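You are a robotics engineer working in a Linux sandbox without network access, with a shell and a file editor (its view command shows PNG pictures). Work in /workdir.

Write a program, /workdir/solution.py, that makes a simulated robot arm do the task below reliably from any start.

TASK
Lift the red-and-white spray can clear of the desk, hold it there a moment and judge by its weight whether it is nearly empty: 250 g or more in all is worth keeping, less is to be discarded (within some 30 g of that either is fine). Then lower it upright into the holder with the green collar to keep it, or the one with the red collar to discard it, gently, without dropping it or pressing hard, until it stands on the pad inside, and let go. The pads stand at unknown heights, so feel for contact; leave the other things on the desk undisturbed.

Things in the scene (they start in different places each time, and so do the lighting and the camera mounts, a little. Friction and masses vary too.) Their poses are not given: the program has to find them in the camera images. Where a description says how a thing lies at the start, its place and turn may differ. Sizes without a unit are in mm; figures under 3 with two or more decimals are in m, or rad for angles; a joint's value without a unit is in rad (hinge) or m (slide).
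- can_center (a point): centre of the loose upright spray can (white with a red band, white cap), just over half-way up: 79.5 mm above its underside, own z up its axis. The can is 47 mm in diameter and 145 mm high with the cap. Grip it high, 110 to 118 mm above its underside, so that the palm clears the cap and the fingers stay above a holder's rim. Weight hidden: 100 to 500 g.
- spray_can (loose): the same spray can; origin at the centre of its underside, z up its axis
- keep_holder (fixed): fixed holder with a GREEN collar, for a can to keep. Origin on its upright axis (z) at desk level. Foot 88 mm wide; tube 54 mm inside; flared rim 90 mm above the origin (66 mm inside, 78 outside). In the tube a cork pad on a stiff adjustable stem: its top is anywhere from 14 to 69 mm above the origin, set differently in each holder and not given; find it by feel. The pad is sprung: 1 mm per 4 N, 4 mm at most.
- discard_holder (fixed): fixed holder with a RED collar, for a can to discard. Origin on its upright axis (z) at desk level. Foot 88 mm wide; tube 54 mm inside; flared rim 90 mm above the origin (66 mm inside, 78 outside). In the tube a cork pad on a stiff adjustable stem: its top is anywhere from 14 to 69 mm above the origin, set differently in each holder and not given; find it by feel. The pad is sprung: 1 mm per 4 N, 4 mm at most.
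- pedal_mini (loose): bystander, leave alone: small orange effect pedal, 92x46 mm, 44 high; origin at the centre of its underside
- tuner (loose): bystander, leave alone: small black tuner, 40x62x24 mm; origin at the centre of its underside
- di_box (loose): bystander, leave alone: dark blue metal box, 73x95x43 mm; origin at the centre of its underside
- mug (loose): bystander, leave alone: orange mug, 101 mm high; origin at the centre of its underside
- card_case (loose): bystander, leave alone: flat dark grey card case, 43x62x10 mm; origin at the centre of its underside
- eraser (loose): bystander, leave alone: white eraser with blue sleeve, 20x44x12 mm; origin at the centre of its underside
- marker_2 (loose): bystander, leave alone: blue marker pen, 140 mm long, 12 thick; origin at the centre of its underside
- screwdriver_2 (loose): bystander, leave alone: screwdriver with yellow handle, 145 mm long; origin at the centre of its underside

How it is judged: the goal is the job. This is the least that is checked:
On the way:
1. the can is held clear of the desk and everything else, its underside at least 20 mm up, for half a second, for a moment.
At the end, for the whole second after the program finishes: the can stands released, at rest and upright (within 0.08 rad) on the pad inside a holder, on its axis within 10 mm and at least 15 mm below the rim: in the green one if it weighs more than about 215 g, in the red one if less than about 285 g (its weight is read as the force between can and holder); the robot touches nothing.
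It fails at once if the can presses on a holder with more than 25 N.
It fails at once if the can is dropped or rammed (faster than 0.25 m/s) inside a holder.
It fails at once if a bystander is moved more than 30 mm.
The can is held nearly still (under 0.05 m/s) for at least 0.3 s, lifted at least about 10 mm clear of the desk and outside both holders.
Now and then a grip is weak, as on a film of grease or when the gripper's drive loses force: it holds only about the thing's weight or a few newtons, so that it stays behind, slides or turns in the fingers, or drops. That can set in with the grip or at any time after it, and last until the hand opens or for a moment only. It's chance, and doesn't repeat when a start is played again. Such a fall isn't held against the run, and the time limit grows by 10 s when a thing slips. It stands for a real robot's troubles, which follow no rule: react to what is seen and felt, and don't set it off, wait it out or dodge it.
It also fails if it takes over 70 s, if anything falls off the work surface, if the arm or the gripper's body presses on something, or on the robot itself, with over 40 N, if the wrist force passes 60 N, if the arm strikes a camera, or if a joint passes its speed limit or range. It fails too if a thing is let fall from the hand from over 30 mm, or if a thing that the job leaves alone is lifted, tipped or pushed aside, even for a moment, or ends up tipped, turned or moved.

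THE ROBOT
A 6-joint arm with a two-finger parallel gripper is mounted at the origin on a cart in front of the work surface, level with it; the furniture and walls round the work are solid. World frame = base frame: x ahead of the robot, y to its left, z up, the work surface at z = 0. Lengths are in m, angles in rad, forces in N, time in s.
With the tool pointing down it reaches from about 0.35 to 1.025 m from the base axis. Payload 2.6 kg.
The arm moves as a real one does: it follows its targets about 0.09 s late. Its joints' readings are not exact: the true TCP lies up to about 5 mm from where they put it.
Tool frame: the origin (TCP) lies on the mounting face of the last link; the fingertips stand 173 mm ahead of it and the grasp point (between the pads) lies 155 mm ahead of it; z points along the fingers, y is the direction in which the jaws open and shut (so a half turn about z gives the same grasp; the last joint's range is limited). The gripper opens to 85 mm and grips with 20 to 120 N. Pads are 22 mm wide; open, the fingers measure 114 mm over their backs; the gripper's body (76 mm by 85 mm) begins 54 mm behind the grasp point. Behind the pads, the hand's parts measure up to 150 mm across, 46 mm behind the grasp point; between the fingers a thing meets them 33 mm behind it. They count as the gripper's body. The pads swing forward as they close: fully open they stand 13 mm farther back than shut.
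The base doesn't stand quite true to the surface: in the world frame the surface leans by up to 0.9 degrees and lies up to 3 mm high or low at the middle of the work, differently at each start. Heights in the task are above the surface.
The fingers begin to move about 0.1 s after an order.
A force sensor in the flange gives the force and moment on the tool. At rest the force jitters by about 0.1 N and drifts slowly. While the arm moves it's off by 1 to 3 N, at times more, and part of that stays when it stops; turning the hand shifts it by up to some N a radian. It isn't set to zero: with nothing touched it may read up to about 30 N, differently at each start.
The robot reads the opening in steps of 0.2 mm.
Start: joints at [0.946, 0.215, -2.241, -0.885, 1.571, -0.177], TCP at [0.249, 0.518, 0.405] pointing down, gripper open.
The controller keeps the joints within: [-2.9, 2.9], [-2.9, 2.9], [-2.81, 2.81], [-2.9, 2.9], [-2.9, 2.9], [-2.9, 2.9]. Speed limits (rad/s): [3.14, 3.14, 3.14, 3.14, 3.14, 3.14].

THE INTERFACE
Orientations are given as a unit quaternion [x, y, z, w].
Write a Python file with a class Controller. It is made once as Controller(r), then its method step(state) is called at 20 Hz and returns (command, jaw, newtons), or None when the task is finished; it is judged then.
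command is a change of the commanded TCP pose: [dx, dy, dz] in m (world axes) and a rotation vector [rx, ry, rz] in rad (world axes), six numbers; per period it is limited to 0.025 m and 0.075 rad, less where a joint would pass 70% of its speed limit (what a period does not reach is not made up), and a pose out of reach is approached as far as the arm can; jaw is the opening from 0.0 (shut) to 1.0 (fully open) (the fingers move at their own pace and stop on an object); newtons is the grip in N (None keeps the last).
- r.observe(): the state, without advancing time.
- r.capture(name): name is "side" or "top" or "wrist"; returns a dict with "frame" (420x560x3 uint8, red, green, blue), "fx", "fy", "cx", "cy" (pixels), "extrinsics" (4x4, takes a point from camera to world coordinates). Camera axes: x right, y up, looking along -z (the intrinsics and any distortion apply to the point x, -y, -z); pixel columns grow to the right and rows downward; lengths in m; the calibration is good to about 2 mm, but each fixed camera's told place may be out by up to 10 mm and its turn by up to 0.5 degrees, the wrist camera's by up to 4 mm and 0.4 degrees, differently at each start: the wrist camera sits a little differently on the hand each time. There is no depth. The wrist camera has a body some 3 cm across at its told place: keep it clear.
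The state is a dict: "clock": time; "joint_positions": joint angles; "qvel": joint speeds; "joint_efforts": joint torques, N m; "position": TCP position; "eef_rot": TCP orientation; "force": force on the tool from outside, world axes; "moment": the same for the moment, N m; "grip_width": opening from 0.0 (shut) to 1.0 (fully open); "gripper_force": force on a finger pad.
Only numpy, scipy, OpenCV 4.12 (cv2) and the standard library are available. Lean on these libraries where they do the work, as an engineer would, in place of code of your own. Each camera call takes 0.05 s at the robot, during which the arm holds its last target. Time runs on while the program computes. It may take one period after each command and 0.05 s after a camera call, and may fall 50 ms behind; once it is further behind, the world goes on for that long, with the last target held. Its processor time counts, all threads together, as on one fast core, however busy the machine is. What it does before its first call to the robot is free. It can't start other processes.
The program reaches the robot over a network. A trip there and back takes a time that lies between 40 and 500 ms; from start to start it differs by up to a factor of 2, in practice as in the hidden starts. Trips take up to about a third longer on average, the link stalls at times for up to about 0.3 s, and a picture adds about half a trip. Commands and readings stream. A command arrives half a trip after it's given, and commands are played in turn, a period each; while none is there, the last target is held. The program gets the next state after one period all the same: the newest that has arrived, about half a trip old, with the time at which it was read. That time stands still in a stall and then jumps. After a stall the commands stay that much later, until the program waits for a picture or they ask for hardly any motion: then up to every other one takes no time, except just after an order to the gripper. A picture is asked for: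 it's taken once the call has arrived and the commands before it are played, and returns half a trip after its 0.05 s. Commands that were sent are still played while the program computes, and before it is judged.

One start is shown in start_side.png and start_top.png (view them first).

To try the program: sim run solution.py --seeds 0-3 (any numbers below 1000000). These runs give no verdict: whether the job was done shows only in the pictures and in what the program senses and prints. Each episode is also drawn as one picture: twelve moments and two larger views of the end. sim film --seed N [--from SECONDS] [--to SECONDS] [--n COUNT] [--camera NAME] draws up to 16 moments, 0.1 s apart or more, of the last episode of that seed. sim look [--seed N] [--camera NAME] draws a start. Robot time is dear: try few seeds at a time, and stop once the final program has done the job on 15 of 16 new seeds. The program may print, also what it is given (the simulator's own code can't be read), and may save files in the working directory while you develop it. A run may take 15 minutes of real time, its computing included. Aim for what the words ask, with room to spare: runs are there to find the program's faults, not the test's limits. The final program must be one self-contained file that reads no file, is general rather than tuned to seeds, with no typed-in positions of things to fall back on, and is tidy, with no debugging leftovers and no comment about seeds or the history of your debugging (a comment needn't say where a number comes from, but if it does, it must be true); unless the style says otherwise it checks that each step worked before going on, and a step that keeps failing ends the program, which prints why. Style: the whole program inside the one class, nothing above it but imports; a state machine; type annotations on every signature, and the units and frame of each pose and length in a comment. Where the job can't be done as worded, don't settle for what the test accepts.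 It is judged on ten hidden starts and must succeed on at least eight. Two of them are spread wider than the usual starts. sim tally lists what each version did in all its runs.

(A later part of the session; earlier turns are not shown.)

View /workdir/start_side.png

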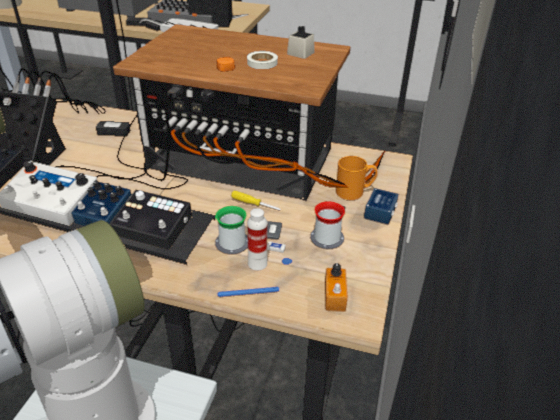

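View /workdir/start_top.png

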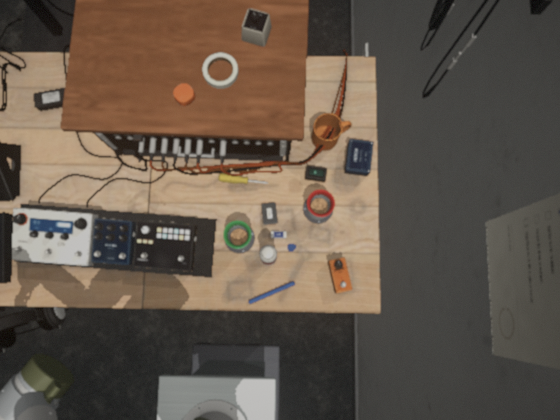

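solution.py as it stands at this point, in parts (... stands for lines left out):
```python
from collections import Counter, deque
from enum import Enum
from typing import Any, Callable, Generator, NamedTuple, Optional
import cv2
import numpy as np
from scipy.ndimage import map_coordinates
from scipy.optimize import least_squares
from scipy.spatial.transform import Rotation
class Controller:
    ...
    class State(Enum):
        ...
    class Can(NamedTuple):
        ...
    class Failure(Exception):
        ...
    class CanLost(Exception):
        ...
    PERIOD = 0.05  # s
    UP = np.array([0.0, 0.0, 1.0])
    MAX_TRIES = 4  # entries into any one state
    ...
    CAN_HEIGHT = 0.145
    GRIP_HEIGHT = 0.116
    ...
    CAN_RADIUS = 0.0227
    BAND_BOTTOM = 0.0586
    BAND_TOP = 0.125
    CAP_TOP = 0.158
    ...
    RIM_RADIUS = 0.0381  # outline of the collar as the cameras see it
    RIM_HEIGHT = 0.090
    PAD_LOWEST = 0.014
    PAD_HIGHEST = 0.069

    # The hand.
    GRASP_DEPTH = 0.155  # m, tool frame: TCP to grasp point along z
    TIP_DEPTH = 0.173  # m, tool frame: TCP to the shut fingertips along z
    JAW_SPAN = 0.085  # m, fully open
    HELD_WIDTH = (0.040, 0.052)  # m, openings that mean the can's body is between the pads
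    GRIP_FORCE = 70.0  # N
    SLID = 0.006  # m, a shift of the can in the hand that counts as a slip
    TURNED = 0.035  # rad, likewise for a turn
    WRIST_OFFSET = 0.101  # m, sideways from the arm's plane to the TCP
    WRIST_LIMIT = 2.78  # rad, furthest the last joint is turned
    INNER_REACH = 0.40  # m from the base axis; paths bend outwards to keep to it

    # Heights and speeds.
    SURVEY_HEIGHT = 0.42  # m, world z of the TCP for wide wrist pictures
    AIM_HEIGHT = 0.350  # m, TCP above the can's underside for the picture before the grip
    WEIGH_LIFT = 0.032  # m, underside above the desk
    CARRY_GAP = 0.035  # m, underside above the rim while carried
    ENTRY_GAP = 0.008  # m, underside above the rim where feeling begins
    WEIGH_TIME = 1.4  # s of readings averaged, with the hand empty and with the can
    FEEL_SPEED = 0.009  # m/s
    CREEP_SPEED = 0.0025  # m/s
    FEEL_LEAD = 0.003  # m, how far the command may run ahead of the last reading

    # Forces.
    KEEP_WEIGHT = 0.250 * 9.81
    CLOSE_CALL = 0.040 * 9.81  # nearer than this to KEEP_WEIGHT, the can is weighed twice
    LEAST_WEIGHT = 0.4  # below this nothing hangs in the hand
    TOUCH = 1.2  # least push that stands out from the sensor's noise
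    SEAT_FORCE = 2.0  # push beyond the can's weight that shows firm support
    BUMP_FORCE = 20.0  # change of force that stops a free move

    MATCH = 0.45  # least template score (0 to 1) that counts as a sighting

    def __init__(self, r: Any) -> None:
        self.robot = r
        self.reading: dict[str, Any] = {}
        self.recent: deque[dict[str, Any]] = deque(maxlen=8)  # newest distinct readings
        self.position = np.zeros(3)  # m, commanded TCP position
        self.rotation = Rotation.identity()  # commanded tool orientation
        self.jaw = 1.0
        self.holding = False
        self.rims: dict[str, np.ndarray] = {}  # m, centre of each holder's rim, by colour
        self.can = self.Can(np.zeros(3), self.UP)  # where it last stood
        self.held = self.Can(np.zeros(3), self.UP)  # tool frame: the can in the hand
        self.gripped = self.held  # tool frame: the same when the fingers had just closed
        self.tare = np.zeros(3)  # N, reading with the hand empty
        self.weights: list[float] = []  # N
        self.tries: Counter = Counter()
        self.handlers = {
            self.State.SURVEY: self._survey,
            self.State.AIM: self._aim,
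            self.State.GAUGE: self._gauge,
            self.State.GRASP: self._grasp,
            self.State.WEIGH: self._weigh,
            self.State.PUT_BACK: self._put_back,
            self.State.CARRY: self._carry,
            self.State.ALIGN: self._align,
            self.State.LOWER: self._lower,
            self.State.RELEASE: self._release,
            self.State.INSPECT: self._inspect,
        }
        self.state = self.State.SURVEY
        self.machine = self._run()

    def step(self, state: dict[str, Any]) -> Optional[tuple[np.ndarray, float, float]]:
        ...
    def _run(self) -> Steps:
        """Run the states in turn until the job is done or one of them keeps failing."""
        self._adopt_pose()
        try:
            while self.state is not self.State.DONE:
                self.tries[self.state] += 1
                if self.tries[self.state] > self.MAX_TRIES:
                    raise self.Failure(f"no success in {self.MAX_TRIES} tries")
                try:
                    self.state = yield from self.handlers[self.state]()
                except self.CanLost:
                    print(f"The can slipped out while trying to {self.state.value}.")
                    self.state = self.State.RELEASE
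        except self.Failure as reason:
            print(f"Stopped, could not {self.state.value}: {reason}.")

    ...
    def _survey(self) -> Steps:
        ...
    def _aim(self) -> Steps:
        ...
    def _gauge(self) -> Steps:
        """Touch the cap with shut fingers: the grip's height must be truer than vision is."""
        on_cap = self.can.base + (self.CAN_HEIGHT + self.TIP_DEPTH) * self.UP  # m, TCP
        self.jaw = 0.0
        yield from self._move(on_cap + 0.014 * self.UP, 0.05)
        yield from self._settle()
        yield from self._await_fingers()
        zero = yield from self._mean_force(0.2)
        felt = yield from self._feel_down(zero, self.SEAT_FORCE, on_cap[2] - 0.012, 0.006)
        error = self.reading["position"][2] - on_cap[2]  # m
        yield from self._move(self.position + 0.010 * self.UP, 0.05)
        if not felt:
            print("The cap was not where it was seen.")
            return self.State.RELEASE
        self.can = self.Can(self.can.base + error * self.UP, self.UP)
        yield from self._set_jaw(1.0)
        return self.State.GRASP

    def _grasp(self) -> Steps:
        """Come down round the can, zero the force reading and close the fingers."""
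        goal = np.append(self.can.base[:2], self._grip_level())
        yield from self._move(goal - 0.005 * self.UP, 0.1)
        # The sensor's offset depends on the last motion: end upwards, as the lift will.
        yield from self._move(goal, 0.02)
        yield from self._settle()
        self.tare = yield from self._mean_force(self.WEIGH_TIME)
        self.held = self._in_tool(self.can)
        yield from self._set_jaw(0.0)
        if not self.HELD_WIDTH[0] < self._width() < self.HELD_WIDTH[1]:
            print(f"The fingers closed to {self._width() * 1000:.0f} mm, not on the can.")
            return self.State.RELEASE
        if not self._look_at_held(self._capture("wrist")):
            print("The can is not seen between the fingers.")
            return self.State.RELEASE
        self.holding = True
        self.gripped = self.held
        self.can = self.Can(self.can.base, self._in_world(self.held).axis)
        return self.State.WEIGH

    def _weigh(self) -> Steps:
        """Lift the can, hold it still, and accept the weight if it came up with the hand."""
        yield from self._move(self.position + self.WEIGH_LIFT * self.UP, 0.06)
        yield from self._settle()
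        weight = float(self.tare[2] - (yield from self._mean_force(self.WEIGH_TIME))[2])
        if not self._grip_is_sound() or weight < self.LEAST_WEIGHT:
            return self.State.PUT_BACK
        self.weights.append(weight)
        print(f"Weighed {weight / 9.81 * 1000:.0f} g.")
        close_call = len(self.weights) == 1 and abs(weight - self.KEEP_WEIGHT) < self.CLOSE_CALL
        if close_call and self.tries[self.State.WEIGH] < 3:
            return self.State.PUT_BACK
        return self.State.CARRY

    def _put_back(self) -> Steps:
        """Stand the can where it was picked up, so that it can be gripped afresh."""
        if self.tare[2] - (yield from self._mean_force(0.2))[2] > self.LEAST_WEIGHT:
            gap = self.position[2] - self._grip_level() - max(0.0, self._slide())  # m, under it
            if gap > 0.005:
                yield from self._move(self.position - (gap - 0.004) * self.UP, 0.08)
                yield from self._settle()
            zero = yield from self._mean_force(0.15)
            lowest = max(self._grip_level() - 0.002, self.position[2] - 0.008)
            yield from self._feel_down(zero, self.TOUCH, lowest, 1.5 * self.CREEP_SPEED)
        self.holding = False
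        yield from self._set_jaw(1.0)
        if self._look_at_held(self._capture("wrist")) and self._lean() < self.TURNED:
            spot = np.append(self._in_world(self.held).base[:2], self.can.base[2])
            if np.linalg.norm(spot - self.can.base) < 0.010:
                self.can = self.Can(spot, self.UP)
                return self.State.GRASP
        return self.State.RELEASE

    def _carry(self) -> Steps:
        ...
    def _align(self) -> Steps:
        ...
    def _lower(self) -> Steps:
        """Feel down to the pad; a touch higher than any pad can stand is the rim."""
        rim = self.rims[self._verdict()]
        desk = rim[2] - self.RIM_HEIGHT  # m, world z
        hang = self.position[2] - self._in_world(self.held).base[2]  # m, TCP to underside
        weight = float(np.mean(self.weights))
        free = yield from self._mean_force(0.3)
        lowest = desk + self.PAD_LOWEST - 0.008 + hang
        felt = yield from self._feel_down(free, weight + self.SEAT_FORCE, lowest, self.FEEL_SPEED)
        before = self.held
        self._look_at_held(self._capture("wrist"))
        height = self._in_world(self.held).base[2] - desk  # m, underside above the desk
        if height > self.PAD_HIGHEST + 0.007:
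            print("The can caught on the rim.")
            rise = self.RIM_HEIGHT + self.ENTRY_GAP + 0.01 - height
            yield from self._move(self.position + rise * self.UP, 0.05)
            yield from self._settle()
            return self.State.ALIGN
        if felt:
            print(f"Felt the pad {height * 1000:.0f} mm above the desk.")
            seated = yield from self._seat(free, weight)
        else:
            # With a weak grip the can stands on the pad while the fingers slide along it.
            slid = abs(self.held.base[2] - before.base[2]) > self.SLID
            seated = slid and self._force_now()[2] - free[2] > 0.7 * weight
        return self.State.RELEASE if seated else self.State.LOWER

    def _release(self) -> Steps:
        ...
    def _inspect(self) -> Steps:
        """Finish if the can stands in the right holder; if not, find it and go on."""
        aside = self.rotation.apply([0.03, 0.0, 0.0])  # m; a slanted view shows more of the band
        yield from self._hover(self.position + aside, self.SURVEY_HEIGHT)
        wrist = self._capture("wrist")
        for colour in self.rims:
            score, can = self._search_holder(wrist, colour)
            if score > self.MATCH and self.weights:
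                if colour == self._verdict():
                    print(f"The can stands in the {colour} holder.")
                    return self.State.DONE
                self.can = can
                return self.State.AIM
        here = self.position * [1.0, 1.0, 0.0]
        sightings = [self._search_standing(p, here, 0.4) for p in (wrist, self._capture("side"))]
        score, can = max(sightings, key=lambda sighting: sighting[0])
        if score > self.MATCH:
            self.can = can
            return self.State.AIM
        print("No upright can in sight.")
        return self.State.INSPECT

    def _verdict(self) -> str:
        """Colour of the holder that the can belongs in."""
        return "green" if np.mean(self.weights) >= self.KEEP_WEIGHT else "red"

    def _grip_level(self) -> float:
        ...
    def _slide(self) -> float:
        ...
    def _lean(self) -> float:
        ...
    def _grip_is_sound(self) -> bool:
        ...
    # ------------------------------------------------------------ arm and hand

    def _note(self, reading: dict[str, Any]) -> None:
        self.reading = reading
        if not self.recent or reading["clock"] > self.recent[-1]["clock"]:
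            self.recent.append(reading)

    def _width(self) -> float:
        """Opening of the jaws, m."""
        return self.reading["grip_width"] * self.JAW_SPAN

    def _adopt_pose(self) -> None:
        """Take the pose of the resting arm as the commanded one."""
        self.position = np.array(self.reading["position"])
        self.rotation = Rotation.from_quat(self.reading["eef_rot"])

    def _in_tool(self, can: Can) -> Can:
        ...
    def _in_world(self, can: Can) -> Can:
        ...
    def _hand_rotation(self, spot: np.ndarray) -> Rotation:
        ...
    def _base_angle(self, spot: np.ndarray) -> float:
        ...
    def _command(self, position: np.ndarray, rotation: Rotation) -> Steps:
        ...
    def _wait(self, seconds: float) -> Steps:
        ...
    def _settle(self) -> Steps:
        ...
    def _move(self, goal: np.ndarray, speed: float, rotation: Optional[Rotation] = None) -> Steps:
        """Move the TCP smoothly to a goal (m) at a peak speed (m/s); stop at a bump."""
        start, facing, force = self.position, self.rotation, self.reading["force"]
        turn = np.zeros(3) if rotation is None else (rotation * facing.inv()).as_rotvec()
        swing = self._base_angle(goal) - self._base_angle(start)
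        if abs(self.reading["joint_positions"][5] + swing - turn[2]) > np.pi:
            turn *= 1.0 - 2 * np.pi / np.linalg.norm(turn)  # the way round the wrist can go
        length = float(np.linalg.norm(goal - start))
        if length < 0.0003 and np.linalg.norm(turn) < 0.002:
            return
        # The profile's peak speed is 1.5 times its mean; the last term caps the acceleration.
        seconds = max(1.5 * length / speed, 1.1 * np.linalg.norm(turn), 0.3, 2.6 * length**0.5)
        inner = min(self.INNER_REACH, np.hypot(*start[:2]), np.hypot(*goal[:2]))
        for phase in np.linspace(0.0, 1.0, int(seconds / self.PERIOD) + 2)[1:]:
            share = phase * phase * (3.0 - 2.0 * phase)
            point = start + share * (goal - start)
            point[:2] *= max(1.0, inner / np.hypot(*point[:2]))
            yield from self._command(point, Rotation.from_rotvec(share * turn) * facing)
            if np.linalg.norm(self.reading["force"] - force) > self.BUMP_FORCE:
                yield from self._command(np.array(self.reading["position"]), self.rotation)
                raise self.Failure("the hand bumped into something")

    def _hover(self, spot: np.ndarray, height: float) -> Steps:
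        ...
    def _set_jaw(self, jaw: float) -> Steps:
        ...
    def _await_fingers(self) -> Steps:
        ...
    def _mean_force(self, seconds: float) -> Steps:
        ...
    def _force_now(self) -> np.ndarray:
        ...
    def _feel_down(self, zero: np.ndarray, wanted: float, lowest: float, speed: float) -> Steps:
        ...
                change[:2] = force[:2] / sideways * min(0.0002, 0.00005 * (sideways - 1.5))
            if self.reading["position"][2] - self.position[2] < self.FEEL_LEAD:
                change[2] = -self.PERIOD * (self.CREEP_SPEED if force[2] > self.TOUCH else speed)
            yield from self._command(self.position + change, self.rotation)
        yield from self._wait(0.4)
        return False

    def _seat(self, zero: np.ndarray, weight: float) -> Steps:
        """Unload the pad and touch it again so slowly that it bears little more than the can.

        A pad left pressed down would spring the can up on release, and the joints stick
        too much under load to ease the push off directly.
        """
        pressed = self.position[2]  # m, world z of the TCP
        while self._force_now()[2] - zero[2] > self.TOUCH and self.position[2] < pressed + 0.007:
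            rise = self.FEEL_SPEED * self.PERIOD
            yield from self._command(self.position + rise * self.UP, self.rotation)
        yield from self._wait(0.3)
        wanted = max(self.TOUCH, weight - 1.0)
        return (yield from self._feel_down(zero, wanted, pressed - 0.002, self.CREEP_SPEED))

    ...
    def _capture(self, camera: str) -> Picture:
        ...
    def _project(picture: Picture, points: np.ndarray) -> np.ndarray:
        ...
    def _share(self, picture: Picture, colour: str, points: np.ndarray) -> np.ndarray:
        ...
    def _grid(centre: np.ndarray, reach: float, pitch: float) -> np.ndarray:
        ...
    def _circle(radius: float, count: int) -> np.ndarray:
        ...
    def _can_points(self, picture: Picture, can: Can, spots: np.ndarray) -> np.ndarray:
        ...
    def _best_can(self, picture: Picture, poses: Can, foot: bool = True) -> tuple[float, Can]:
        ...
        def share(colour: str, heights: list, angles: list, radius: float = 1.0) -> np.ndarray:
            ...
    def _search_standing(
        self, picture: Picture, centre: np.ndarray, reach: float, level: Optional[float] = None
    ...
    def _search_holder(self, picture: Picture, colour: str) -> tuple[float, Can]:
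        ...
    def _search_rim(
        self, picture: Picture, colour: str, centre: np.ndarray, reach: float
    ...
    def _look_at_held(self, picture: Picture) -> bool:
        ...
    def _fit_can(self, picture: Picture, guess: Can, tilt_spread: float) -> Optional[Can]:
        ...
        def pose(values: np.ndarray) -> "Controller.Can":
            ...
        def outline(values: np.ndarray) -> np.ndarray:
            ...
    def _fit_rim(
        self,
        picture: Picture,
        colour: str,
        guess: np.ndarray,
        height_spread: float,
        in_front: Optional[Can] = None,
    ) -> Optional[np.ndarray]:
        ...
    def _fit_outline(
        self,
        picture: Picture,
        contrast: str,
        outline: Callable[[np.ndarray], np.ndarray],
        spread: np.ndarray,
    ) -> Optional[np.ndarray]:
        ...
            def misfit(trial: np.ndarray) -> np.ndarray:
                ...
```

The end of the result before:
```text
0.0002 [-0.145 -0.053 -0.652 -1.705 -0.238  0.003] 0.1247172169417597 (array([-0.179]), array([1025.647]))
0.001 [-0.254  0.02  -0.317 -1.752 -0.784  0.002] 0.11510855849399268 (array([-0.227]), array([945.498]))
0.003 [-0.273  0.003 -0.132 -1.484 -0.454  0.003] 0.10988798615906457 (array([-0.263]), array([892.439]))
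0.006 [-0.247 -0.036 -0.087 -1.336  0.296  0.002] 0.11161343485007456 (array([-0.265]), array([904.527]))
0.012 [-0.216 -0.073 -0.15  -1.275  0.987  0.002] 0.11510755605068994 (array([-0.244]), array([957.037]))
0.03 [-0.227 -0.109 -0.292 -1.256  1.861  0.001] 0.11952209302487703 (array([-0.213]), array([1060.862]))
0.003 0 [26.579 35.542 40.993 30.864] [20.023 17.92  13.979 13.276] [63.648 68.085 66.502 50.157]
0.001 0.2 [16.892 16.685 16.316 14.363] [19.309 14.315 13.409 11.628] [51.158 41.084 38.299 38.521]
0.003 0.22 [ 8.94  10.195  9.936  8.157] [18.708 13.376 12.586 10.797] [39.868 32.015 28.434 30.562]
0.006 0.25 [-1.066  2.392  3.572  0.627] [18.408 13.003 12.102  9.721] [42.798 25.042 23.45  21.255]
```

```bash
cd /workdir; python3 - <<'E'
s=open('solution.py').read()
def rep(a,b):
    global s
    assert s.count(a)==1,a
    s=s.replace(a,b)
def between(a,b,new):
    global s
    i=s.index(a);j=s.index(b,i);s=s[:i]+new+s[j:]
rep("""    CLOSE_CALL = 0.040 * 9.81  # nearer than this to KEEP_WEIGHT, the can is weighed twice
""","""    CLOSE_CALL = 0.050 * 9.81  # nearer than this to KEEP_WEIGHT, the can is weighed for longer
    SENSOR_DRAG = 0.26  # the vertical reading is low by this after rising, high after sinking
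    DRAG_TRAVEL = 0.004  # m of vertical travel over which that offset changes sides
""")
rep("""    WEIGH_TIME = 1.4  # s of readings averaged, with the hand empty and with the can
""","")
rep("SLID = 0.006","SLID = 0.008")
rep("""        self.tare = np.zeros(3)  # N, reading with the hand empty
        self.weights: list[float] = []  # N
""","""        self.rest_force = np.zeros(3)  # N, reading when the arm last came to rest
        self.drag = 0.0  # 1 after rising, -1 after sinking
        self.empty: deque[float] = deque(maxlen=160)  # N, vertical readings without the can
        self.loaded: deque[float] = deque(maxlen=160)  # N, and with it
        self.record: Optional[deque[float]] = None  # which of the two is being filled
        self.weight: Optional[float] = None  # N
""")
rep("""                try:
                    self.state = yield""","""                self.record = None
                try:
                    self.state = yield""")
rep("""        self.jaw = 0.0
        yield from self._move(on_cap + 0.014""","""        self.jaw = 0.0
        self.empty.clear()
        self.record = self.empty
        yield from self._move(on_cap + 0.016""")
between("        yield from self._move(goal - 0.005","        self.held = self._in_tool(self.can)","""        self.record = self.empty
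        yield from self._move(goal - 0.005 * self.UP, 0.1)
        yield from self._move(goal, 0.02)  # ends upwards, as the lift will
        yield from self._settle()
        yield from self._wait(1.2)
        self.record = None
""")
between("        weight = float(self.tare[2]","    def _put_back",'''        self.loaded.clear()
        self.record = self.loaded
        yield from self._wait(1.6 if self.weight is None else 0.6)
        if not self._grip_is_sound() or self._hanging() < self.LEAST_WEIGHT:
            return self.State.PUT_BACK
        if self.weight is None:
            if abs(self._hanging() - self.KEEP_WEIGHT) < self.CLOSE_CALL:
                yield from self._move(self.position - 0.006 * self.UP, 0.02)
                yield from self._wait(2.5)
                if not self._grip_is_sound():
                    return self.State.PUT_BACK
            self.weight = self._hanging()
            print(f"The can weighs {self.weight / 9.81 * 1000:.0f} g: {self._verdict()} holder.")
        return self.State.CARRY

''')
between("        if self.tare[2] - (yield","            gap = self","""        self.loaded.clear()
        self.record = self.loaded
        yield from self._wait(0.3)
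        if self._hanging() > self.LEAST_WEIGHT:
""")
rep("lowest = max(self._grip_level() - 0.002, self.position[2] - 0.008)","lowest = self._grip_level() - 0.002  # m")
between("        weight = float(np.mean(self.weights))","        if height > self.PAD_HIGHEST + 0.007:",'''        free = yield from self._mean_force(0.3)
        lowest = desk + self.PAD_LOWEST - 0.008 + hang
        firm = self.weight + self.SEAT_FORCE
        felt = yield from self._feel_down(free, firm, lowest, self.FEEL_SPEED)
        before, catch = self.held, self.PAD_HIGHEST + 0.007  # m above the desk
        if not felt or self._in_world(self.held).base[2] - desk > catch:
            self._look_at_held(self._capture("wrist"))  # it may have slid in the fingers
        height = self._in_world(self.held).base[2] - desk  # m, underside above the desk
''')
rep("        if height > self.PAD_HIGHEST + 0.007:","        if height > catch:")
rep("self._seat(free, weight)","self._seat(free)");rep("> 0.7 * weight","> 0.7 * self.weight")
rep("zero: np.ndarray, weight: float)","zero: np.ndarray)");rep("max(self.TOUCH, weight - 1.0)","max(self.TOUCH, self.weight - 1.0)")
rep("slid = abs(self.held.base[2] - before.base[2]) > self.SLID","slid = abs(self.held.base[2] - before.base[2]) > self.SLID / 2")
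rep("self.MATCH and self.weights:","self.MATCH and self.weight is not None:")
rep("np.mean(self.weights) >= self.KEEP_WEIGHT else \"red\"\n",'''self.weight >= self.KEEP_WEIGHT else "red"

    def _hanging(self) -> float:
        """Weight (N) in the hand, from the two records less their knocks and jolts."""
        levels = []
        for record in (np.array(self.empty), np.array(self.loaded)):
            middle = np.percentile(record, 50, method="nearest")
            levels.append(record[np.abs(record - middle) < 1.0].mean())
        return float(levels[0] - levels[1])
''')
between("        self.reading = reading\n","    def _width",'''        """Take in a reading; one that a stalled link repeats is counted once."""
        self.reading = reading
        if self.recent and reading["clock"] <= self.recent[-1]["clock"]:
            return
        rise = reading["position"][2] - self.recent[-1]["position"][2] if self.recent else 0.0
        self.drag += (np.sign(rise) - self.drag) * (1.0 - np.exp(-abs(rise) / self.DRAG_TRAVEL))
        self.recent.append(reading)
        if self.record is not None:
            self.record.append(reading["force"][2] + self.SENSOR_DRAG * self.drag)

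''')
rep('''        """Take the pose of the resting arm as the commanded one."""
''','''        """Take the pose of the resting arm as the commanded one."""
        self.rest_force = np.array(self.reading["force"])
''')
rep("start, facing, force = self.position, self.rotation, self.reading[\"force\"]","start, facing = self.position, self.rotation\n        usual = np.array([self.reading[\"force\"], self.rest_force])  # N; it may start in contact")
rep("np.linalg.norm(self.reading[\"force\"] - force) > self.BUMP","np.linalg.norm(self.reading[\"force\"] - usual, axis=1).min() > self.BUMP")
open('solution.py','w').write(s)
E
sh mkdev.sh; sim run dev.py --seeds 13,8,19-24 > o.txt; grep -v "   stand\|   rim\|   can" o.txt
```

```text
seed 13: ran (42.26 s, 0.59 s of it while the program computed)
  peaks (forces smoothed over 0.04 s; joint_speed as a share of its limit): {'wrist_N': 9.1, 'joint_speed': 0.28}
  printed:
    0.0 SURVEY
    7.3 AIM
    9.4 GAUGE
    15.1 GRASP
    18.8 WEIGH
    The can weighs 271 g: green holder.
    25.1 CARRY
    28.1 ALIGN
    29.4 LOWER
    Felt the pad 66 mm above the desk.
    37.7 RELEASE
    39.8 INSPECT
       inholder red 0.01 [ 608. -146.    9.]
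       inholder green 1.0 [ 482. -152.   63.]
    The can stands in the green holder.
    40.7 DONE
    /workdir/data/r_1799219642.76.pkl
       lower: peak z 9.3 side 1.9 end [-0.8  0.6  3.6] maxq6 2.74
seed 8: ran (47.42 s, 0.95 s of it while the program computed)
  peaks (forces smoothed over 0.04 s; joint_speed as a share of its limit): {'wrist_N': 9.36, 'joint_speed': 0.28}
  printed:
    0.0 SURVEY
    7.7 AIM
    10.0 GAUGE
    15.5 GRASP
    19.2 WEIGH
    The can weighs 253 g: green holder.
    25.5 CARRY
    29.4 ALIGN
    30.8 LOWER
    Felt the pad 34 mm above the desk.
    42.7 RELEASE
    44.9 INSPECT
       inholder green 1.0 [548. -59.  30.]
    The can stands in the green holder.
    45.8 DONE
    /workdir/data/r_1799219647.14.pkl
       lower: peak z 9.3 side 1.9 end [ 0.6 -0.5  3.8] maxq6 2.78
seed 19: ran (40.74 s, 0.62 s of it while the program computed)
  peaks (forces smoothed over 0.04 s; joint_speed as a share of its limit): {'wrist_N': 10.95, 'joint_speed': 0.3}
  printed:
    0.0 SURVEY
    7.3 AIM
    9.9 GAUGE
    15.1 GRASP
    18.7 WEIGH
    The can weighs 347 g: green holder.
    21.7 CARRY
    25.6 ALIGN
    26.9 LOWER
    Felt the pad 61 mm above the desk.
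    36.3 RELEASE
    38.2 INSPECT
       inholder red 0.03 [612. -52.   6.]
       inholder green 1.0 [ 656. -256.   51.]
    The can stands in the green holder.
    39.2 DONE
    /workdir/data/r_1799219639.79.pkl
       lower: peak z 9.6 side 2.5 end [ 0.8 -0.3  5.1] maxq6 2.78
seed 20: ran (44.58 s, 0.8 s of it while the program computed)
  peaks (forces smoothed over 0.04 s; joint_speed as a share of its limit): {'wrist_N': 10.52, 'joint_speed': 0.29}
  printed:
    0.0 SURVEY
    7.5 AIM
    9.9 GAUGE
    16.2 GRASP
    19.8 WEIGH
    The can weighs 449 g: green holder.
    22.9 CARRY
    26.0 ALIGN
    27.5 LOWER
    Felt the pad 33 mm above the desk.
    39.9 RELEASE
    42.0 INSPECT
       inholder red 0.08 [ 651. -117.   15.]
       inholder green 1.0 [ 626. -278.   35.]
    The can stands in the green holder.
    42.9 DONE
    /workdir/data/r_1799219642.62.pkl
       lower: peak z 10.4 side 2.5 end [-1.3  0.3  5.9] maxq6 2.78
seed 21: ran (41.24 s, 0.78 s of it while the program computed)
  peaks (forces smoothed over 0.04 s; joint_speed as a share of its limit): {'wrist_N': 11.11, 'joint_speed': 0.29}
  printed:
    0.0 SURVEY
    7.4 AIM
    10.2 GAUGE
    15.6 GRASP
    19.2 WEIGH
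    The can weighs 387 g: green holder.
    22.2 CARRY
    24.9 ALIGN
    26.1 LOWER
    Felt the pad 47 mm above the desk.
    36.6 RELEASE
    38.8 INSPECT
       inholder green 1.0 [541. -57.  45.]
    The can stands in the green holder.
    39.7 DONE
    /workdir/data/r_1799219683.01.pkl
       lower: peak z 9.8 side 2.2 end [-0.1  0.3  5.3] maxq6 2.78
seed 22: ran (42.34 s, 1.03 s of it while the program computed)
  peaks (forces smoothed over 0.04 s; joint_speed as a share of its limit): {'wrist_N': 10.52, 'joint_speed': 0.28}
  printed:
    0.0 SURVEY
    7.4 AIM
    10.1 GAUGE
    15.0 GRASP
    18.6 WEIGH
    The can weighs 425 g: green holder.
    21.6 CARRY
    24.7 ALIGN
    26.0 LOWER
    Felt the pad 40 mm above the desk.
    37.6 RELEASE
    39.8 INSPECT
       inholder red 0.0 [ 636. -125.    1.]
       inholder green 1.0 [ 544. -285.   47.]
    The can stands in the green holder.
    40.7 DONE
    /workdir/data/r_1799219686.44.pkl
       lower: peak z 10.2 side 2.3 end [ 0.6 -0.7  5.9] maxq6 2.77
seed 23: ran (48.63 s, 0.6 s of it while the program computed)
  peaks (forces smoothed over 0.04 s; joint_speed as a share of its limit): {'wrist_N': 11.46, 'joint_speed': 0.28}
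  printed:
    0.0 SURVEY
    8.0 AIM
    10.7 GAUGE
    17.0 GRASP
    20.6 WEIGH
    The can weighs 237 g: red holder.
    27.2 CARRY
    30.9 ALIGN
    32.4 LOWER
    Felt the pad 38 mm above the desk.
    43.9 RELEASE
    46.0 INSPECT
       inholder green 0.0 [ 587. -116.   11.]
       inholder red 1.0 [ 638. -316.   34.]
    The can stands in the red holder.
    46.9 DONE
    /workdir/data/r_1799219690.43.pkl
       lower: peak z 9.4 side 2.6 end [-0.8  0.6  3.7] maxq6 2.76
seed 24: ran (41.23 s, 0.72 s of it while the program computed)
  peaks (forces smoothed over 0.04 s; joint_speed as a share of its limit): {'wrist_N': 11.01, 'joint_speed': 0.3}
  printed:
    0.0 SURVEY
    7.4 AIM
    9.9 GAUGE
    15.2 GRASP
    18.8 WEIGH
    The can weighs 339 g: green holder.
    21.9 CARRY
    25.1 ALIGN
    26.5 LOWER
    Felt the pad 50 mm above the desk.
    36.9 RELEASE
    38.8 INSPECT
       inholder red 0.0 [655. -22.   7.]
       inholder green 1.0 [ 618. -293.   40.]
    The can stands in the green holder.
    39.7 DONE
    /workdir/data/r_1799219693.00.pkl
       lower: peak z 9.7 side 2.2 end [ 1.  -0.6  4.5] maxq6 2.78
seed 8 drawn, picture: /workdir/pics/film_39_8.png
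seed 13 drawn, picture: /workdir/pics/film_39_13.png
seed 19 drawn, picture: /workdir/pics/film_39_19.png
seed 20 drawn, picture: /workdir/pics/film_39_20.png
seed 21 drawn, picture: /workdir/pics/film_39_21.png
seed 22 drawn, picture: /workdir/pics/film_39_22.png
seed 23 drawn, picture: /workdir/pics/film_39_23.png
seed 24 drawn, picture: /workdir/pics/film_39_24.png
8 run
```

```bash
cd /workdir; for k in A B; do cp dev.py f$k.py; done
cat >> fA.py <<'E'
_D=Controller
class Controller(_D):
    t0=None
    def step(s,st):
        c=super().step(st)
        if s.t0 is None and s.state.name=='WEIGH': s.t0=st['clock']
        if c is not None and s.t0 is not None and st['clock']<s.t0+1.3: return c[0],.62,c[2]
        return c
E
cat >> fB.py <<'E'
_D=Controller
class Controller(_D):
    t0=None; WEIGH_LIFT=.02; hold=6
    def step(s,st):
        if s.state.name=='CARRY' and s.hold>0 and s.t0 is not None:
            s.hold-=1; return np.zeros(6),.7,None
        c=super().step(st)
        if s.t0 is None and s.state.name=='CARRY': s.t0=st['clock']
        if c is not None and s.t0 is not None and st['clock']<s.t0+1.2: return c[0],.7,c[2]
        return c
E
sim run fA.py --seeds 21 | grep -v "   rim"; sim run fB.py --seeds 24| grep -v "   rim"
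```

```bash
cd /workdir; sed -n 1,400p solution.py
```

```text
seed 21: ran (48.64 s, 0.65 s of it while the program computed)
  peaks (forces smoothed over 0.04 s; joint_speed as a share of its limit): {'wrist_N': 10.93, 'joint_speed': 0.28}
  printed:
    0.0 SURVEY
       stand 1.0 [436.  -8.  -1.]
       stand 0.84 [449.   2.  -1.]
       stand 0.3 [ 609. -179.   -1.]
    7.4 AIM
       stand 0.96 [450.   1.  -1.]
       can (array([448.6,   0.9,   1. ]), 'tool', array([  1.5,  -1.2, 348.9]), array([-0.008,  0.   ]))
    10.2 GAUGE
    15.6 GRASP
       can (array([447.2,  -0. ,   3.1]), 'tool', array([ 2.200e+00, -1.000e-01,  2.714e+02]), array([-0.024,  0.001]))
    19.2 WEIGH
       can (array([ 4.476e+02,  4.000e-01, -5.000e-01]), 'tool', array([2.300e+00, 3.000e-01, 3.074e+02]), array([-0.028,  0.001]))
    The can slid 36 mm and leans 0.00 rad.
    22.2 PUT_BACK
       can (array([447.8,   0.6,  -1.4]), 'tool', array([1.300e+00, 2.000e-01, 3.078e+02]), array([-0.026,  0.002]))
    23.2 GRASP
       can (array([4.475e+02, 1.000e-01, 2.100e+00]), 'tool', array([  1.4,   0. , 272. ]), array([-0.028, -0.001]))
    26.6 WEIGH
       can (array([4.47e+02, 4.00e-01, 3.36e+01]), 'tool', array([1.500e+00, 2.000e-01, 2.724e+02]), array([-0.03 , -0.002]))
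    The can weighs 380 g: green holder.
    29.7 CARRY
       can (array([4.458e+02, 3.000e-01, 1.244e+02]), 'tool', array([  1.4,  -0.3, 270. ]), array([-0.021,  0.001]))
       can (array([537.7, -57.6, 118. ]), 'tool', array([1.000e+00, 1.000e-01, 2.769e+02]), array([-0.042,  0.003]))
    32.4 ALIGN
    33.6 LOWER
    Felt the pad 47 mm above the desk.
    44.0 RELEASE
    46.2 INSPECT
       inholder green 1.0 [541. -57.  48.]
    The can stands in the green holder.
    47.1 DONE
    /workdir/data/r_1799219784.65.pkl
       lower: peak z 9.6 side 2.4 end [-0.1 -0.   4.4] maxq6 2.78
seed 21 drawn, picture: /workdir/pics/film_40_21.png
1 run
seed 24: ran (59.18 s, 1.06 s of it while the program computed)
  peaks (forces smoothed over 0.04 s; joint_speed as a share of its limit): {'wrist_N': 9.93, 'joint_speed': 0.3}
  printed:
    0.0 SURVEY
       stand 0.96 [ 507. -121.   -3.]
       stand 1.0 [ 502. -117.   -3.]
       stand 1.0 [ 503. -117.   -3.]
    7.6 AIM
       stand 0.97 [ 501. -117.   -3.]
       can (array([ 505.2, -116.5,  -17.2]), 'tool', array([ -1.7,   0.4, 364. ]), array([ 0., -0.]))
    10.3 GAUGE
    15.6 GRASP
       can (array([ 503.5, -118.7,   -9.5]), 'tool', array([  2. ,  -2.1, 281.3]), array([-0.014, -0.004]))
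    19.1 WEIGH
       can (array([ 503.1, -118.4,   11.5]), 'tool', array([  2.2,  -1.8, 280.2]), array([-0.012, -0.008]))
    The can weighs 366 g: green holder.
    22.1 CARRY
    The can is not seen in the hand.
    23.7 PUT_BACK
    The can slipped out while trying to stand the can back on the desk.
    24.0 RELEASE
    25.6 INSPECT
       inholder red 0.0 [655. -22.   7.]
       inholder green 0.0 [ 609. -295.    6.]
       stand 0.9 [ 500. -116.   -3.]
       stand 0.93 [ 508. -119.   -3.]
    26.6 AIM
       stand 0.94 [ 500. -116.   -3.]
       can (array([ 503.8, -114.4,  -15.9]), 'tool', array([  3.7,   3.9, 361.4]), array([ 0.004, -0.001]))
    28.6 GAUGE
    34.0 GRASP
       can (array([ 502.7, -116.1,  -10. ]), 'tool', array([  0.9,  -2. , 281.1]), array([-0.014, -0.004]))
    37.6 WEIGH
       can (array([ 502.3, -116.1,   11.1]), 'tool', array([  1.2,  -1.9, 280. ]), array([-0.013, -0.006]))
    39.6 CARRY
       can (array([ 502.2, -116. ,  119.8]), 'tool', array([-2.0e-01, -2.4e+00,  2.8e+02]), array([-0.013, -0.005]))
       can (array([ 613.2, -291.2,  117.8]), 'tool', array([  1.1,  -1.8, 282. ]), array([-0.017, -0.002]))
    42.7 ALIGN
    44.4 LOWER
    Felt the pad 50 mm above the desk.
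    54.8 RELEASE
    56.7 INSPECT
       inholder red 0.0 [655. -22.   7.]
       inholder green 1.0 [ 618. -293.   40.]
    The can stands in the green holder.
    57.6 DONE
    /workdir/data/r_1799219852.50.pkl
       lower: peak z 9.0 side 1.7 end [ 1.  -1.2  4.8] maxq6 2.78
seed 24 drawn, picture: /workdir/pics/film_41_24.png
1 run
```

```text
from collections import Counter, deque
from enum import Enum
from typing import Any, Callable, Generator, NamedTuple, Optional

import cv2
import numpy as np
from scipy.ndimage import map_coordinates
from scipy.optimize import least_squares
from scipy.spatial.transform import Rotation


class Controller:
    """Weighs the spray can in the hand and stands it in the green or the red holder.

    A state machine: each state is a generator that yields one TCP command per period
    and returns the next state. Lengths are in m, angles in rad, forces in N, times in s.
    Points and directions are in the world frame unless a comment names another.
    """

    class State(Enum):
        SURVEY = "find the holders and the can"
        AIM = "locate the can from above"
        GAUGE = "feel the height of the cap"
        GRASP = "grip the can"
        WEIGH = "lift and weigh the can"
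        PUT_BACK = "stand the can back on the desk"
        CARRY = "carry the can to its holder"
        ALIGN = "line the can up with the holder"
        LOWER = "lower the can onto the pad"
        RELEASE = "let go and draw back"
        INSPECT = "see where the can has ended up"
        DONE = "done"

    class Can(NamedTuple):
        base: np.ndarray  # m, centre of the underside
        axis: np.ndarray  # unit vector from the underside to the cap

    class Failure(Exception):
        """The job cannot go on."""

    class CanLost(Exception):
        """The can has left the fingers."""

    Steps = Generator[np.ndarray, None, Any]
    Picture = dict[str, Any]

    PERIOD = 0.05  # s
    UP = np.array([0.0, 0.0, 1.0])
    MAX_TRIES = 4  # entries into any one state

    # The can: m, can frame (heights above the underside).
    CAN_HEIGHT = 0.145
    GRIP_HEIGHT = 0.116
    # Its looks, as the cameras show them.
    CAN_RADIUS = 0.0227
    BAND_BOTTOM = 0.0586
    BAND_TOP = 0.125
    CAP_TOP = 0.158

    # The holders: m, holder frame (heights above the desk).
    RIM_RADIUS = 0.0381  # outline of the collar as the cameras see it
    RIM_HEIGHT = 0.090
    PAD_LOWEST = 0.014
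    PAD_HIGHEST = 0.069

    # The hand.
    GRASP_DEPTH = 0.155  # m, tool frame: TCP to grasp point along z
    TIP_DEPTH = 0.173  # m, tool frame: TCP to the shut fingertips along z
    JAW_SPAN = 0.085  # m, fully open
    HELD_WIDTH = (0.040, 0.052)  # m, openings that mean the can's body is between the pads
    GRIP_FORCE = 70.0  # N
    SLID = 0.008  # m, a shift of the can in the hand that counts as a slip
    TURNED = 0.035  # rad, likewise for a turn
    WRIST_OFFSET = 0.101  # m, sideways from the arm's plane to the TCP
    WRIST_LIMIT = 2.78  # rad, furthest the last joint is turned
    INNER_REACH = 0.40  # m from the base axis; paths bend outwards to keep to it

    # Heights and speeds.
    SURVEY_HEIGHT = 0.42  # m, world z of the TCP for wide wrist pictures
    AIM_HEIGHT = 0.350  # m, TCP above the can's underside for the picture before the grip
    WEIGH_LIFT = 0.032  # m, underside above the desk
    CARRY_GAP = 0.035  # m, underside above the rim while carried
    ENTRY_GAP = 0.008  # m, underside above the rim where feeling begins
    FEEL_SPEED = 0.009  # m/s
    CREEP_SPEED = 0.0025  # m/s
    FEEL_LEAD = 0.003  # m, how far the command may run ahead of the last reading

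    # Forces.
    KEEP_WEIGHT = 0.250 * 9.81
    CLOSE_CALL = 0.050 * 9.81  # nearer than this to KEEP_WEIGHT, the can is weighed for longer
    SENSOR_DRAG = 0.26  # the vertical reading is low by this after rising, high after sinking
    DRAG_TRAVEL = 0.004  # m of vertical travel over which that offset changes sides
    LEAST_WEIGHT = 0.4  # below this nothing hangs in the hand
    TOUCH = 1.2  # least push that stands out from the sensor's noise
    SEAT_FORCE = 2.0  # push beyond the can's weight that shows firm support
    BUMP_FORCE = 20.0  # change of force that stops a free move

    MATCH = 0.45  # least template score (0 to 1) that counts as a sighting

    def __init__(self, r: Any) -> None:
        self.robot = r
        self.reading: dict[str, Any] = {}
        self.recent: deque[dict[str, Any]] = deque(maxlen=8)  # newest distinct readings
        self.position = np.zeros(3)  # m, commanded TCP position
        self.rotation = Rotation.identity()  # commanded tool orientation
        self.jaw = 1.0
        self.holding = False
        self.rims: dict[str, np.ndarray] = {}  # m, centre of each holder's rim, by colour
        self.can = self.Can(np.zeros(3), self.UP)  # where it last stood
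        self.held = self.Can(np.zeros(3), self.UP)  # tool frame: the can in the hand
        self.gripped = self.held  # tool frame: the same when the fingers had just closed
        self.rest_force = np.zeros(3)  # N, reading when the arm last came to rest
        self.drag = 0.0  # 1 after rising, -1 after sinking
        self.empty: deque[float] = deque(maxlen=160)  # N, vertical readings without the can
        self.loaded: deque[float] = deque(maxlen=160)  # N, and with it
        self.record: Optional[deque[float]] = None  # which of the two is being filled
        self.weight: Optional[float] = None  # N
        self.tries: Counter = Counter()
        self.handlers = {
            self.State.SURVEY: self._survey,
            self.State.AIM: self._aim,
            self.State.GAUGE: self._gauge,
            self.State.GRASP: self._grasp,
            self.State.WEIGH: self._weigh,
            self.State.PUT_BACK: self._put_back,
            self.State.CARRY: self._carry,
            self.State.ALIGN: self._align,
            self.State.LOWER: self._lower,
            self.State.RELEASE: self._release,
            self.State.INSPECT: self._inspect,
        }
        self.state = self.State.SURVEY
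        self.machine = self._run()

    def step(self, state: dict[str, Any]) -> Optional[tuple[np.ndarray, float, float]]:
        self._note(state)
        command = next(self.machine, None)
        return None if command is None else (command, self.jaw, self.GRIP_FORCE)

    def _run(self) -> Steps:
        """Run the states in turn until the job is done or one of them keeps failing."""
        self._adopt_pose()
        try:
            while self.state is not self.State.DONE:
                self.tries[self.state] += 1
                if self.tries[self.state] > self.MAX_TRIES:
                    raise self.Failure(f"no success in {self.MAX_TRIES} tries")
                self.record = None
                try:
                    self.state = yield from self.handlers[self.state]()
                except self.CanLost:
                    print(f"The can slipped out while trying to {self.state.value}.")
                    self.state = self.State.RELEASE
        except self.Failure as reason:
            print(f"Stopped, could not {self.state.value}: {reason}.")

    # ------------------------------------------------------------------ states

    def _survey(self) -> Steps:
        """Find everything roughly with the fixed cameras, then the rims with the wrist's."""
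        top, side = self._capture("top"), self._capture("side")
        self._adopt_pose()
        ahead = np.array([0.6, 0.0, 0.0])  # m, middle of the arm's reach
        rough = {colour: self._search_rim(top, colour, ahead, 0.5) for colour in ("green", "red")}
        pictures = [side]
        for colour in sorted(rough, key=lambda name: -rough[name][1]):
            spot = 0.95 * rough[colour]  # m, a little short of it and of what lies beyond
            yield from self._hover(spot, self.SURVEY_HEIGHT)
            pictures.append(self._capture("wrist"))
            guess = self._search_rim(pictures[-1], colour, rough[colour], 0.06)
            rim = self._fit_rim(pictures[-1], colour, guess, 0.01)
            if rim is None:
                print(f"No clear view of the {colour} collar.")
                yield from self._hover(spot, self.SURVEY_HEIGHT + 0.03)
                rim = self._fit_rim(self._capture("wrist"), colour, guess, 0.01)
            if rim is None:
                raise self.Failure(f"the {colour} collar's outline does not fit")
            self.rims[colour] = rim
        sightings = [self._search_standing(picture, ahead, 0.5) for picture in pictures]
        score, self.can = max(sightings, key=lambda sighting: sighting[0])
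        for other_score, other in sightings[1:]:  # the wrist camera places it more exactly
            if other_score > self.MATCH and np.linalg.norm(other.base - self.can.base) < 0.04:
                self.can = other
        if score < self.MATCH:
            raise self.Failure("no upright can in sight")
        return self.State.AIM

    def _aim(self) -> Steps:
        """Hover over the can and measure it until the hand is nearly on its axis."""
        for _ in range(3):
            yield from self._hover(self.can.base, self.can.base[2] + self.AIM_HEIGHT)
            picture = self._capture("wrist")
            score, guess = self._search_standing(picture, self.can.base, 0.06, self.can.base[2])
            can = self._fit_can(picture, guess, 0.005) if score > self.MATCH else None
            if can is None:
                return self.State.INSPECT
            self.can = self.Can(np.append(can.base[:2], self.can.base[2]), self.UP)
            if np.linalg.norm((can.base - self.position)[:2]) < 0.02:
                return self.State.GAUGE
        return self.State.AIM

    def _gauge(self) -> Steps:
        """Touch the cap with shut fingers: the grip's height must be truer than vision is."""
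        on_cap = self.can.base + (self.CAN_HEIGHT + self.TIP_DEPTH) * self.UP  # m, TCP
        self.jaw = 0.0
        self.empty.clear()
        self.record = self.empty
        yield from self._move(on_cap + 0.016 * self.UP, 0.05)
        yield from self._settle()
        yield from self._await_fingers()
        zero = yield from self._mean_force(0.2)
        felt = yield from self._feel_down(zero, self.SEAT_FORCE, on_cap[2] - 0.012, 0.006)
        error = self.reading["position"][2] - on_cap[2]  # m
        yield from self._move(self.position + 0.010 * self.UP, 0.05)
        if not felt:
            print("The cap was not where it was seen.")
            return self.State.RELEASE
        self.can = self.Can(self.can.base + error * self.UP, self.UP)
        yield from self._set_jaw(1.0)
        return self.State.GRASP

    def _grasp(self) -> Steps:
        """Come down round the can, zero the force reading and close the fingers."""
        goal = np.append(self.can.base[:2], self._grip_level())
        self.record = self.empty
        yield from self._move(goal - 0.005 * self.UP, 0.1)
        yield from self._move(goal, 0.02)  # ends upwards, as the lift will
        yield from self._settle()
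        yield from self._wait(1.2)
        self.record = None
        self.held = self._in_tool(self.can)
        yield from self._set_jaw(0.0)
        if not self.HELD_WIDTH[0] < self._width() < self.HELD_WIDTH[1]:
            print(f"The fingers closed to {self._width() * 1000:.0f} mm, not on the can.")
            return self.State.RELEASE
        if not self._look_at_held(self._capture("wrist")):
            print("The can is not seen between the fingers.")
            return self.State.RELEASE
        self.holding = True
        self.gripped = self.held
        self.can = self.Can(self.can.base, self._in_world(self.held).axis)
        return self.State.WEIGH

    def _weigh(self) -> Steps:
        """Lift the can, hold it still, and accept the weight if it came up with the hand."""
        yield from self._move(self.position + self.WEIGH_LIFT * self.UP, 0.06)
        yield from self._settle()
        self.loaded.clear()
        self.record = self.loaded
        yield from self._wait(1.6 if self.weight is None else 0.6)
        if not self._grip_is_sound() or self._hanging() < self.LEAST_WEIGHT:
            return self.State.PUT_BACK
        if self.weight is None:
            if abs(self._hanging() - self.KEEP_WEIGHT) < self.CLOSE_CALL:
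                yield from self._move(self.position - 0.006 * self.UP, 0.02)
                yield from self._wait(2.5)
                if not self._grip_is_sound():
                    return self.State.PUT_BACK
            self.weight = self._hanging()
            print(f"The can weighs {self.weight / 9.81 * 1000:.0f} g: {self._verdict()} holder.")
        return self.State.CARRY

    def _put_back(self) -> Steps:
        """Stand the can where it was picked up, so that it can be gripped afresh."""
        self.loaded.clear()
        self.record = self.loaded
        yield from self._wait(0.3)
        if self._hanging() > self.LEAST_WEIGHT:
            gap = self.position[2] - self._grip_level() - max(0.0, self._slide())  # m, under it
            if gap > 0.005:
                yield from self._move(self.position - (gap - 0.004) * self.UP, 0.08)
                yield from self._settle()
            zero = yield from self._mean_force(0.15)
            lowest = self._grip_level() - 0.002  # m
            yield from self._feel_down(zero, self.TOUCH, lowest, 1.5 * self.CREEP_SPEED)
        self.holding = False
        yield from self._set_jaw(1.0)
        if self._look_at_held(self._capture("wrist")) and self._lean() < self.TURNED:
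            spot = np.append(self._in_world(self.held).base[:2], self.can.base[2])
            if np.linalg.norm(spot - self.can.base) < 0.010:
                self.can = self.Can(spot, self.UP)
                return self.State.GRASP
        return self.State.RELEASE

    def _carry(self) -> Steps:
        """Raise the can above the holders and bring it over the chosen one."""
        rim = self.rims[self._verdict()]
        rotation = self._hand_rotation(rim)
        goal = rim + self.CARRY_GAP * self.UP - rotation.apply(self.held.base)
        yield from self._move(np.append(self.position[:2], goal[2]), 0.2)
        yield from self._wait(0.1)
        if not self._grip_is_sound():
            return self.State.PUT_BACK
        yield from self._move(goal, 0.25, rotation)
        yield from self._settle()
        return self.State.ALIGN

    def _align(self) -> Steps:
        """See can and rim in one picture, so that the camera's errors cancel."""
        colour = self._verdict()
        picture = self._capture("wrist")
        if not self._look_at_held(picture):
            print("The can is not clearly seen in the hand.")
            yield from self._wait(0.2)
            return self.State.ALIGN
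        can = self._in_world(self.held)
        rim = self._fit_rim(picture, colour, self.rims[colour], 0.002, can)
        if rim is not None:
            self.rims[colour] = rim
        rim = self.rims[colour]
        rotation, turned = self.rotation, self._lean() > self.TURNED
        if turned:
            rotation = Rotation.align_vectors(self.can.axis, can.axis)[0] * rotation
        goal = rim + self.ENTRY_GAP * self.UP - rotation.apply(self.held.base)
        if turned or np.linalg.norm((can.base - rim)[:2]) > 0.006:
            goal[2] = max(goal[2], self.position[2])
            yield from self._move(goal, 0.05, rotation)
            yield from self._settle()
            return self.State.ALIGN
        yield from self._move(goal, 0.06)
        yield from self._settle()
        return self.State.LOWER

    def _lower(self) -> Steps:
        """Feel down to the pad; a touch higher than any pad can stand is the rim."""
        rim = self.rims[self._verdict()]
        desk = rim[2] - self.RIM_HEIGHT  # m, world z
        hang = self.position[2] - self._in_world(self.held).base[2]  # m, TCP to underside
        free = yield from self._mean_force(0.3)
        lowest = desk + self.PAD_LOWEST - 0.008 + hang
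        firm = self.weight + self.SEAT_FORCE
        felt = yield from self._feel_down(free, firm, lowest, self.FEEL_SPEED)
        before, catch = self.held, self.PAD_HIGHEST + 0.007  # m above the desk
        if not felt or self._in_world(self.held).base[2] - desk > catch:
            self._look_at_held(self._capture("wrist"))  # it may have slid in the fingers
        height = self._in_world(self.held).base[2] - desk  # m, underside above the desk
        if height > catch:
            print("The can caught on the rim.")
            rise = self.RIM_HEIGHT + self.ENTRY_GAP + 0.01 - height
            yield from self._move(self.position + rise * self.UP, 0.05)
            yield from self._settle()
            return self.State.ALIGN
        if felt:
            print(f"Felt the pad {height * 1000:.0f} mm above the desk.")
            seated = yield from self._seat(free)
        else:
            # With a weak grip the can stands on the pad while the fingers slide along it.
            slid = abs(self.held.base[2] - before.base[2]) > self.SLID / 2
            seated = slid and self._force_now()[2] - free[2] > 0.7 * self.weight
        return self.State.RELEASE if seated else self.State.LOWER

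    def _release(self) -> Steps:
        """Open the hand and draw it straight up, clear of the can."""
        self.holding = False
        yield from self._set_jaw(1.0)
        if self._width() < self.HELD_WIDTH[1]:
            return self.State.RELEASE
        height = max(self.SURVEY_HEIGHT, self.position[2])
        yield from self._move(np.append(self.position[:2], height), 0.2)
        yield from self._settle()
        return self.State.INSPECT

    def _inspect(self) -> Steps:
        """Finish if the can stands in the right holder; if not, find it and go on."""
        aside = self.rotation.apply([0.03, 0.0, 0.0])  # m; a slanted view shows more of the band
        yield from self._hover(self.position + aside, self.SURVEY_HEIGHT)
        wrist = self._capture("wrist")
        for colour in self.rims:
            score, can = self._search_holder(wrist, colour)
            if score > self.MATCH and self.weight is not None:
                if colour == self._verdict():
                    print(f"The can stands in the {colour} holder.")
                    return self.State.DONE
                self.can = can
                return self.State.AIM
        here = self.position * [1.0, 1.0, 0.0]
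        sightings = [self._search_standing(p, here, 0.4) for p in (wrist, self._capture("side"))]
        score, can = max(sightings, key=lambda sighting: sighting[0])
        if score > self.MATCH:
            self.can = can
            return self.State.AIM
        print("No upright can in sight.")
        return self.State.INSPECT

    def _verdict(self) -> str:
        """Colour of the holder that the can belongs in."""
        return "green" if self.weight >= self.KEEP_WEIGHT else "red"

    def _hanging(self) -> float:
        """Weight (N) in the hand, from the two records less their knocks and jolts."""
        levels = []
        for record in (np.array(self.empty), np.array(self.loaded)):
            middle = np.percentile(record, 50, method="nearest")
            levels.append(record[np.abs(record - middle) < 1.0].mean())
        return float(levels[0] - levels[1])

    def _grip_level(self) -> float:
        """World z (m) of the TCP for gripping the standing can."""
        return self.can.base[2] + self.GRIP_HEIGHT + self.GRASP_DEPTH
```

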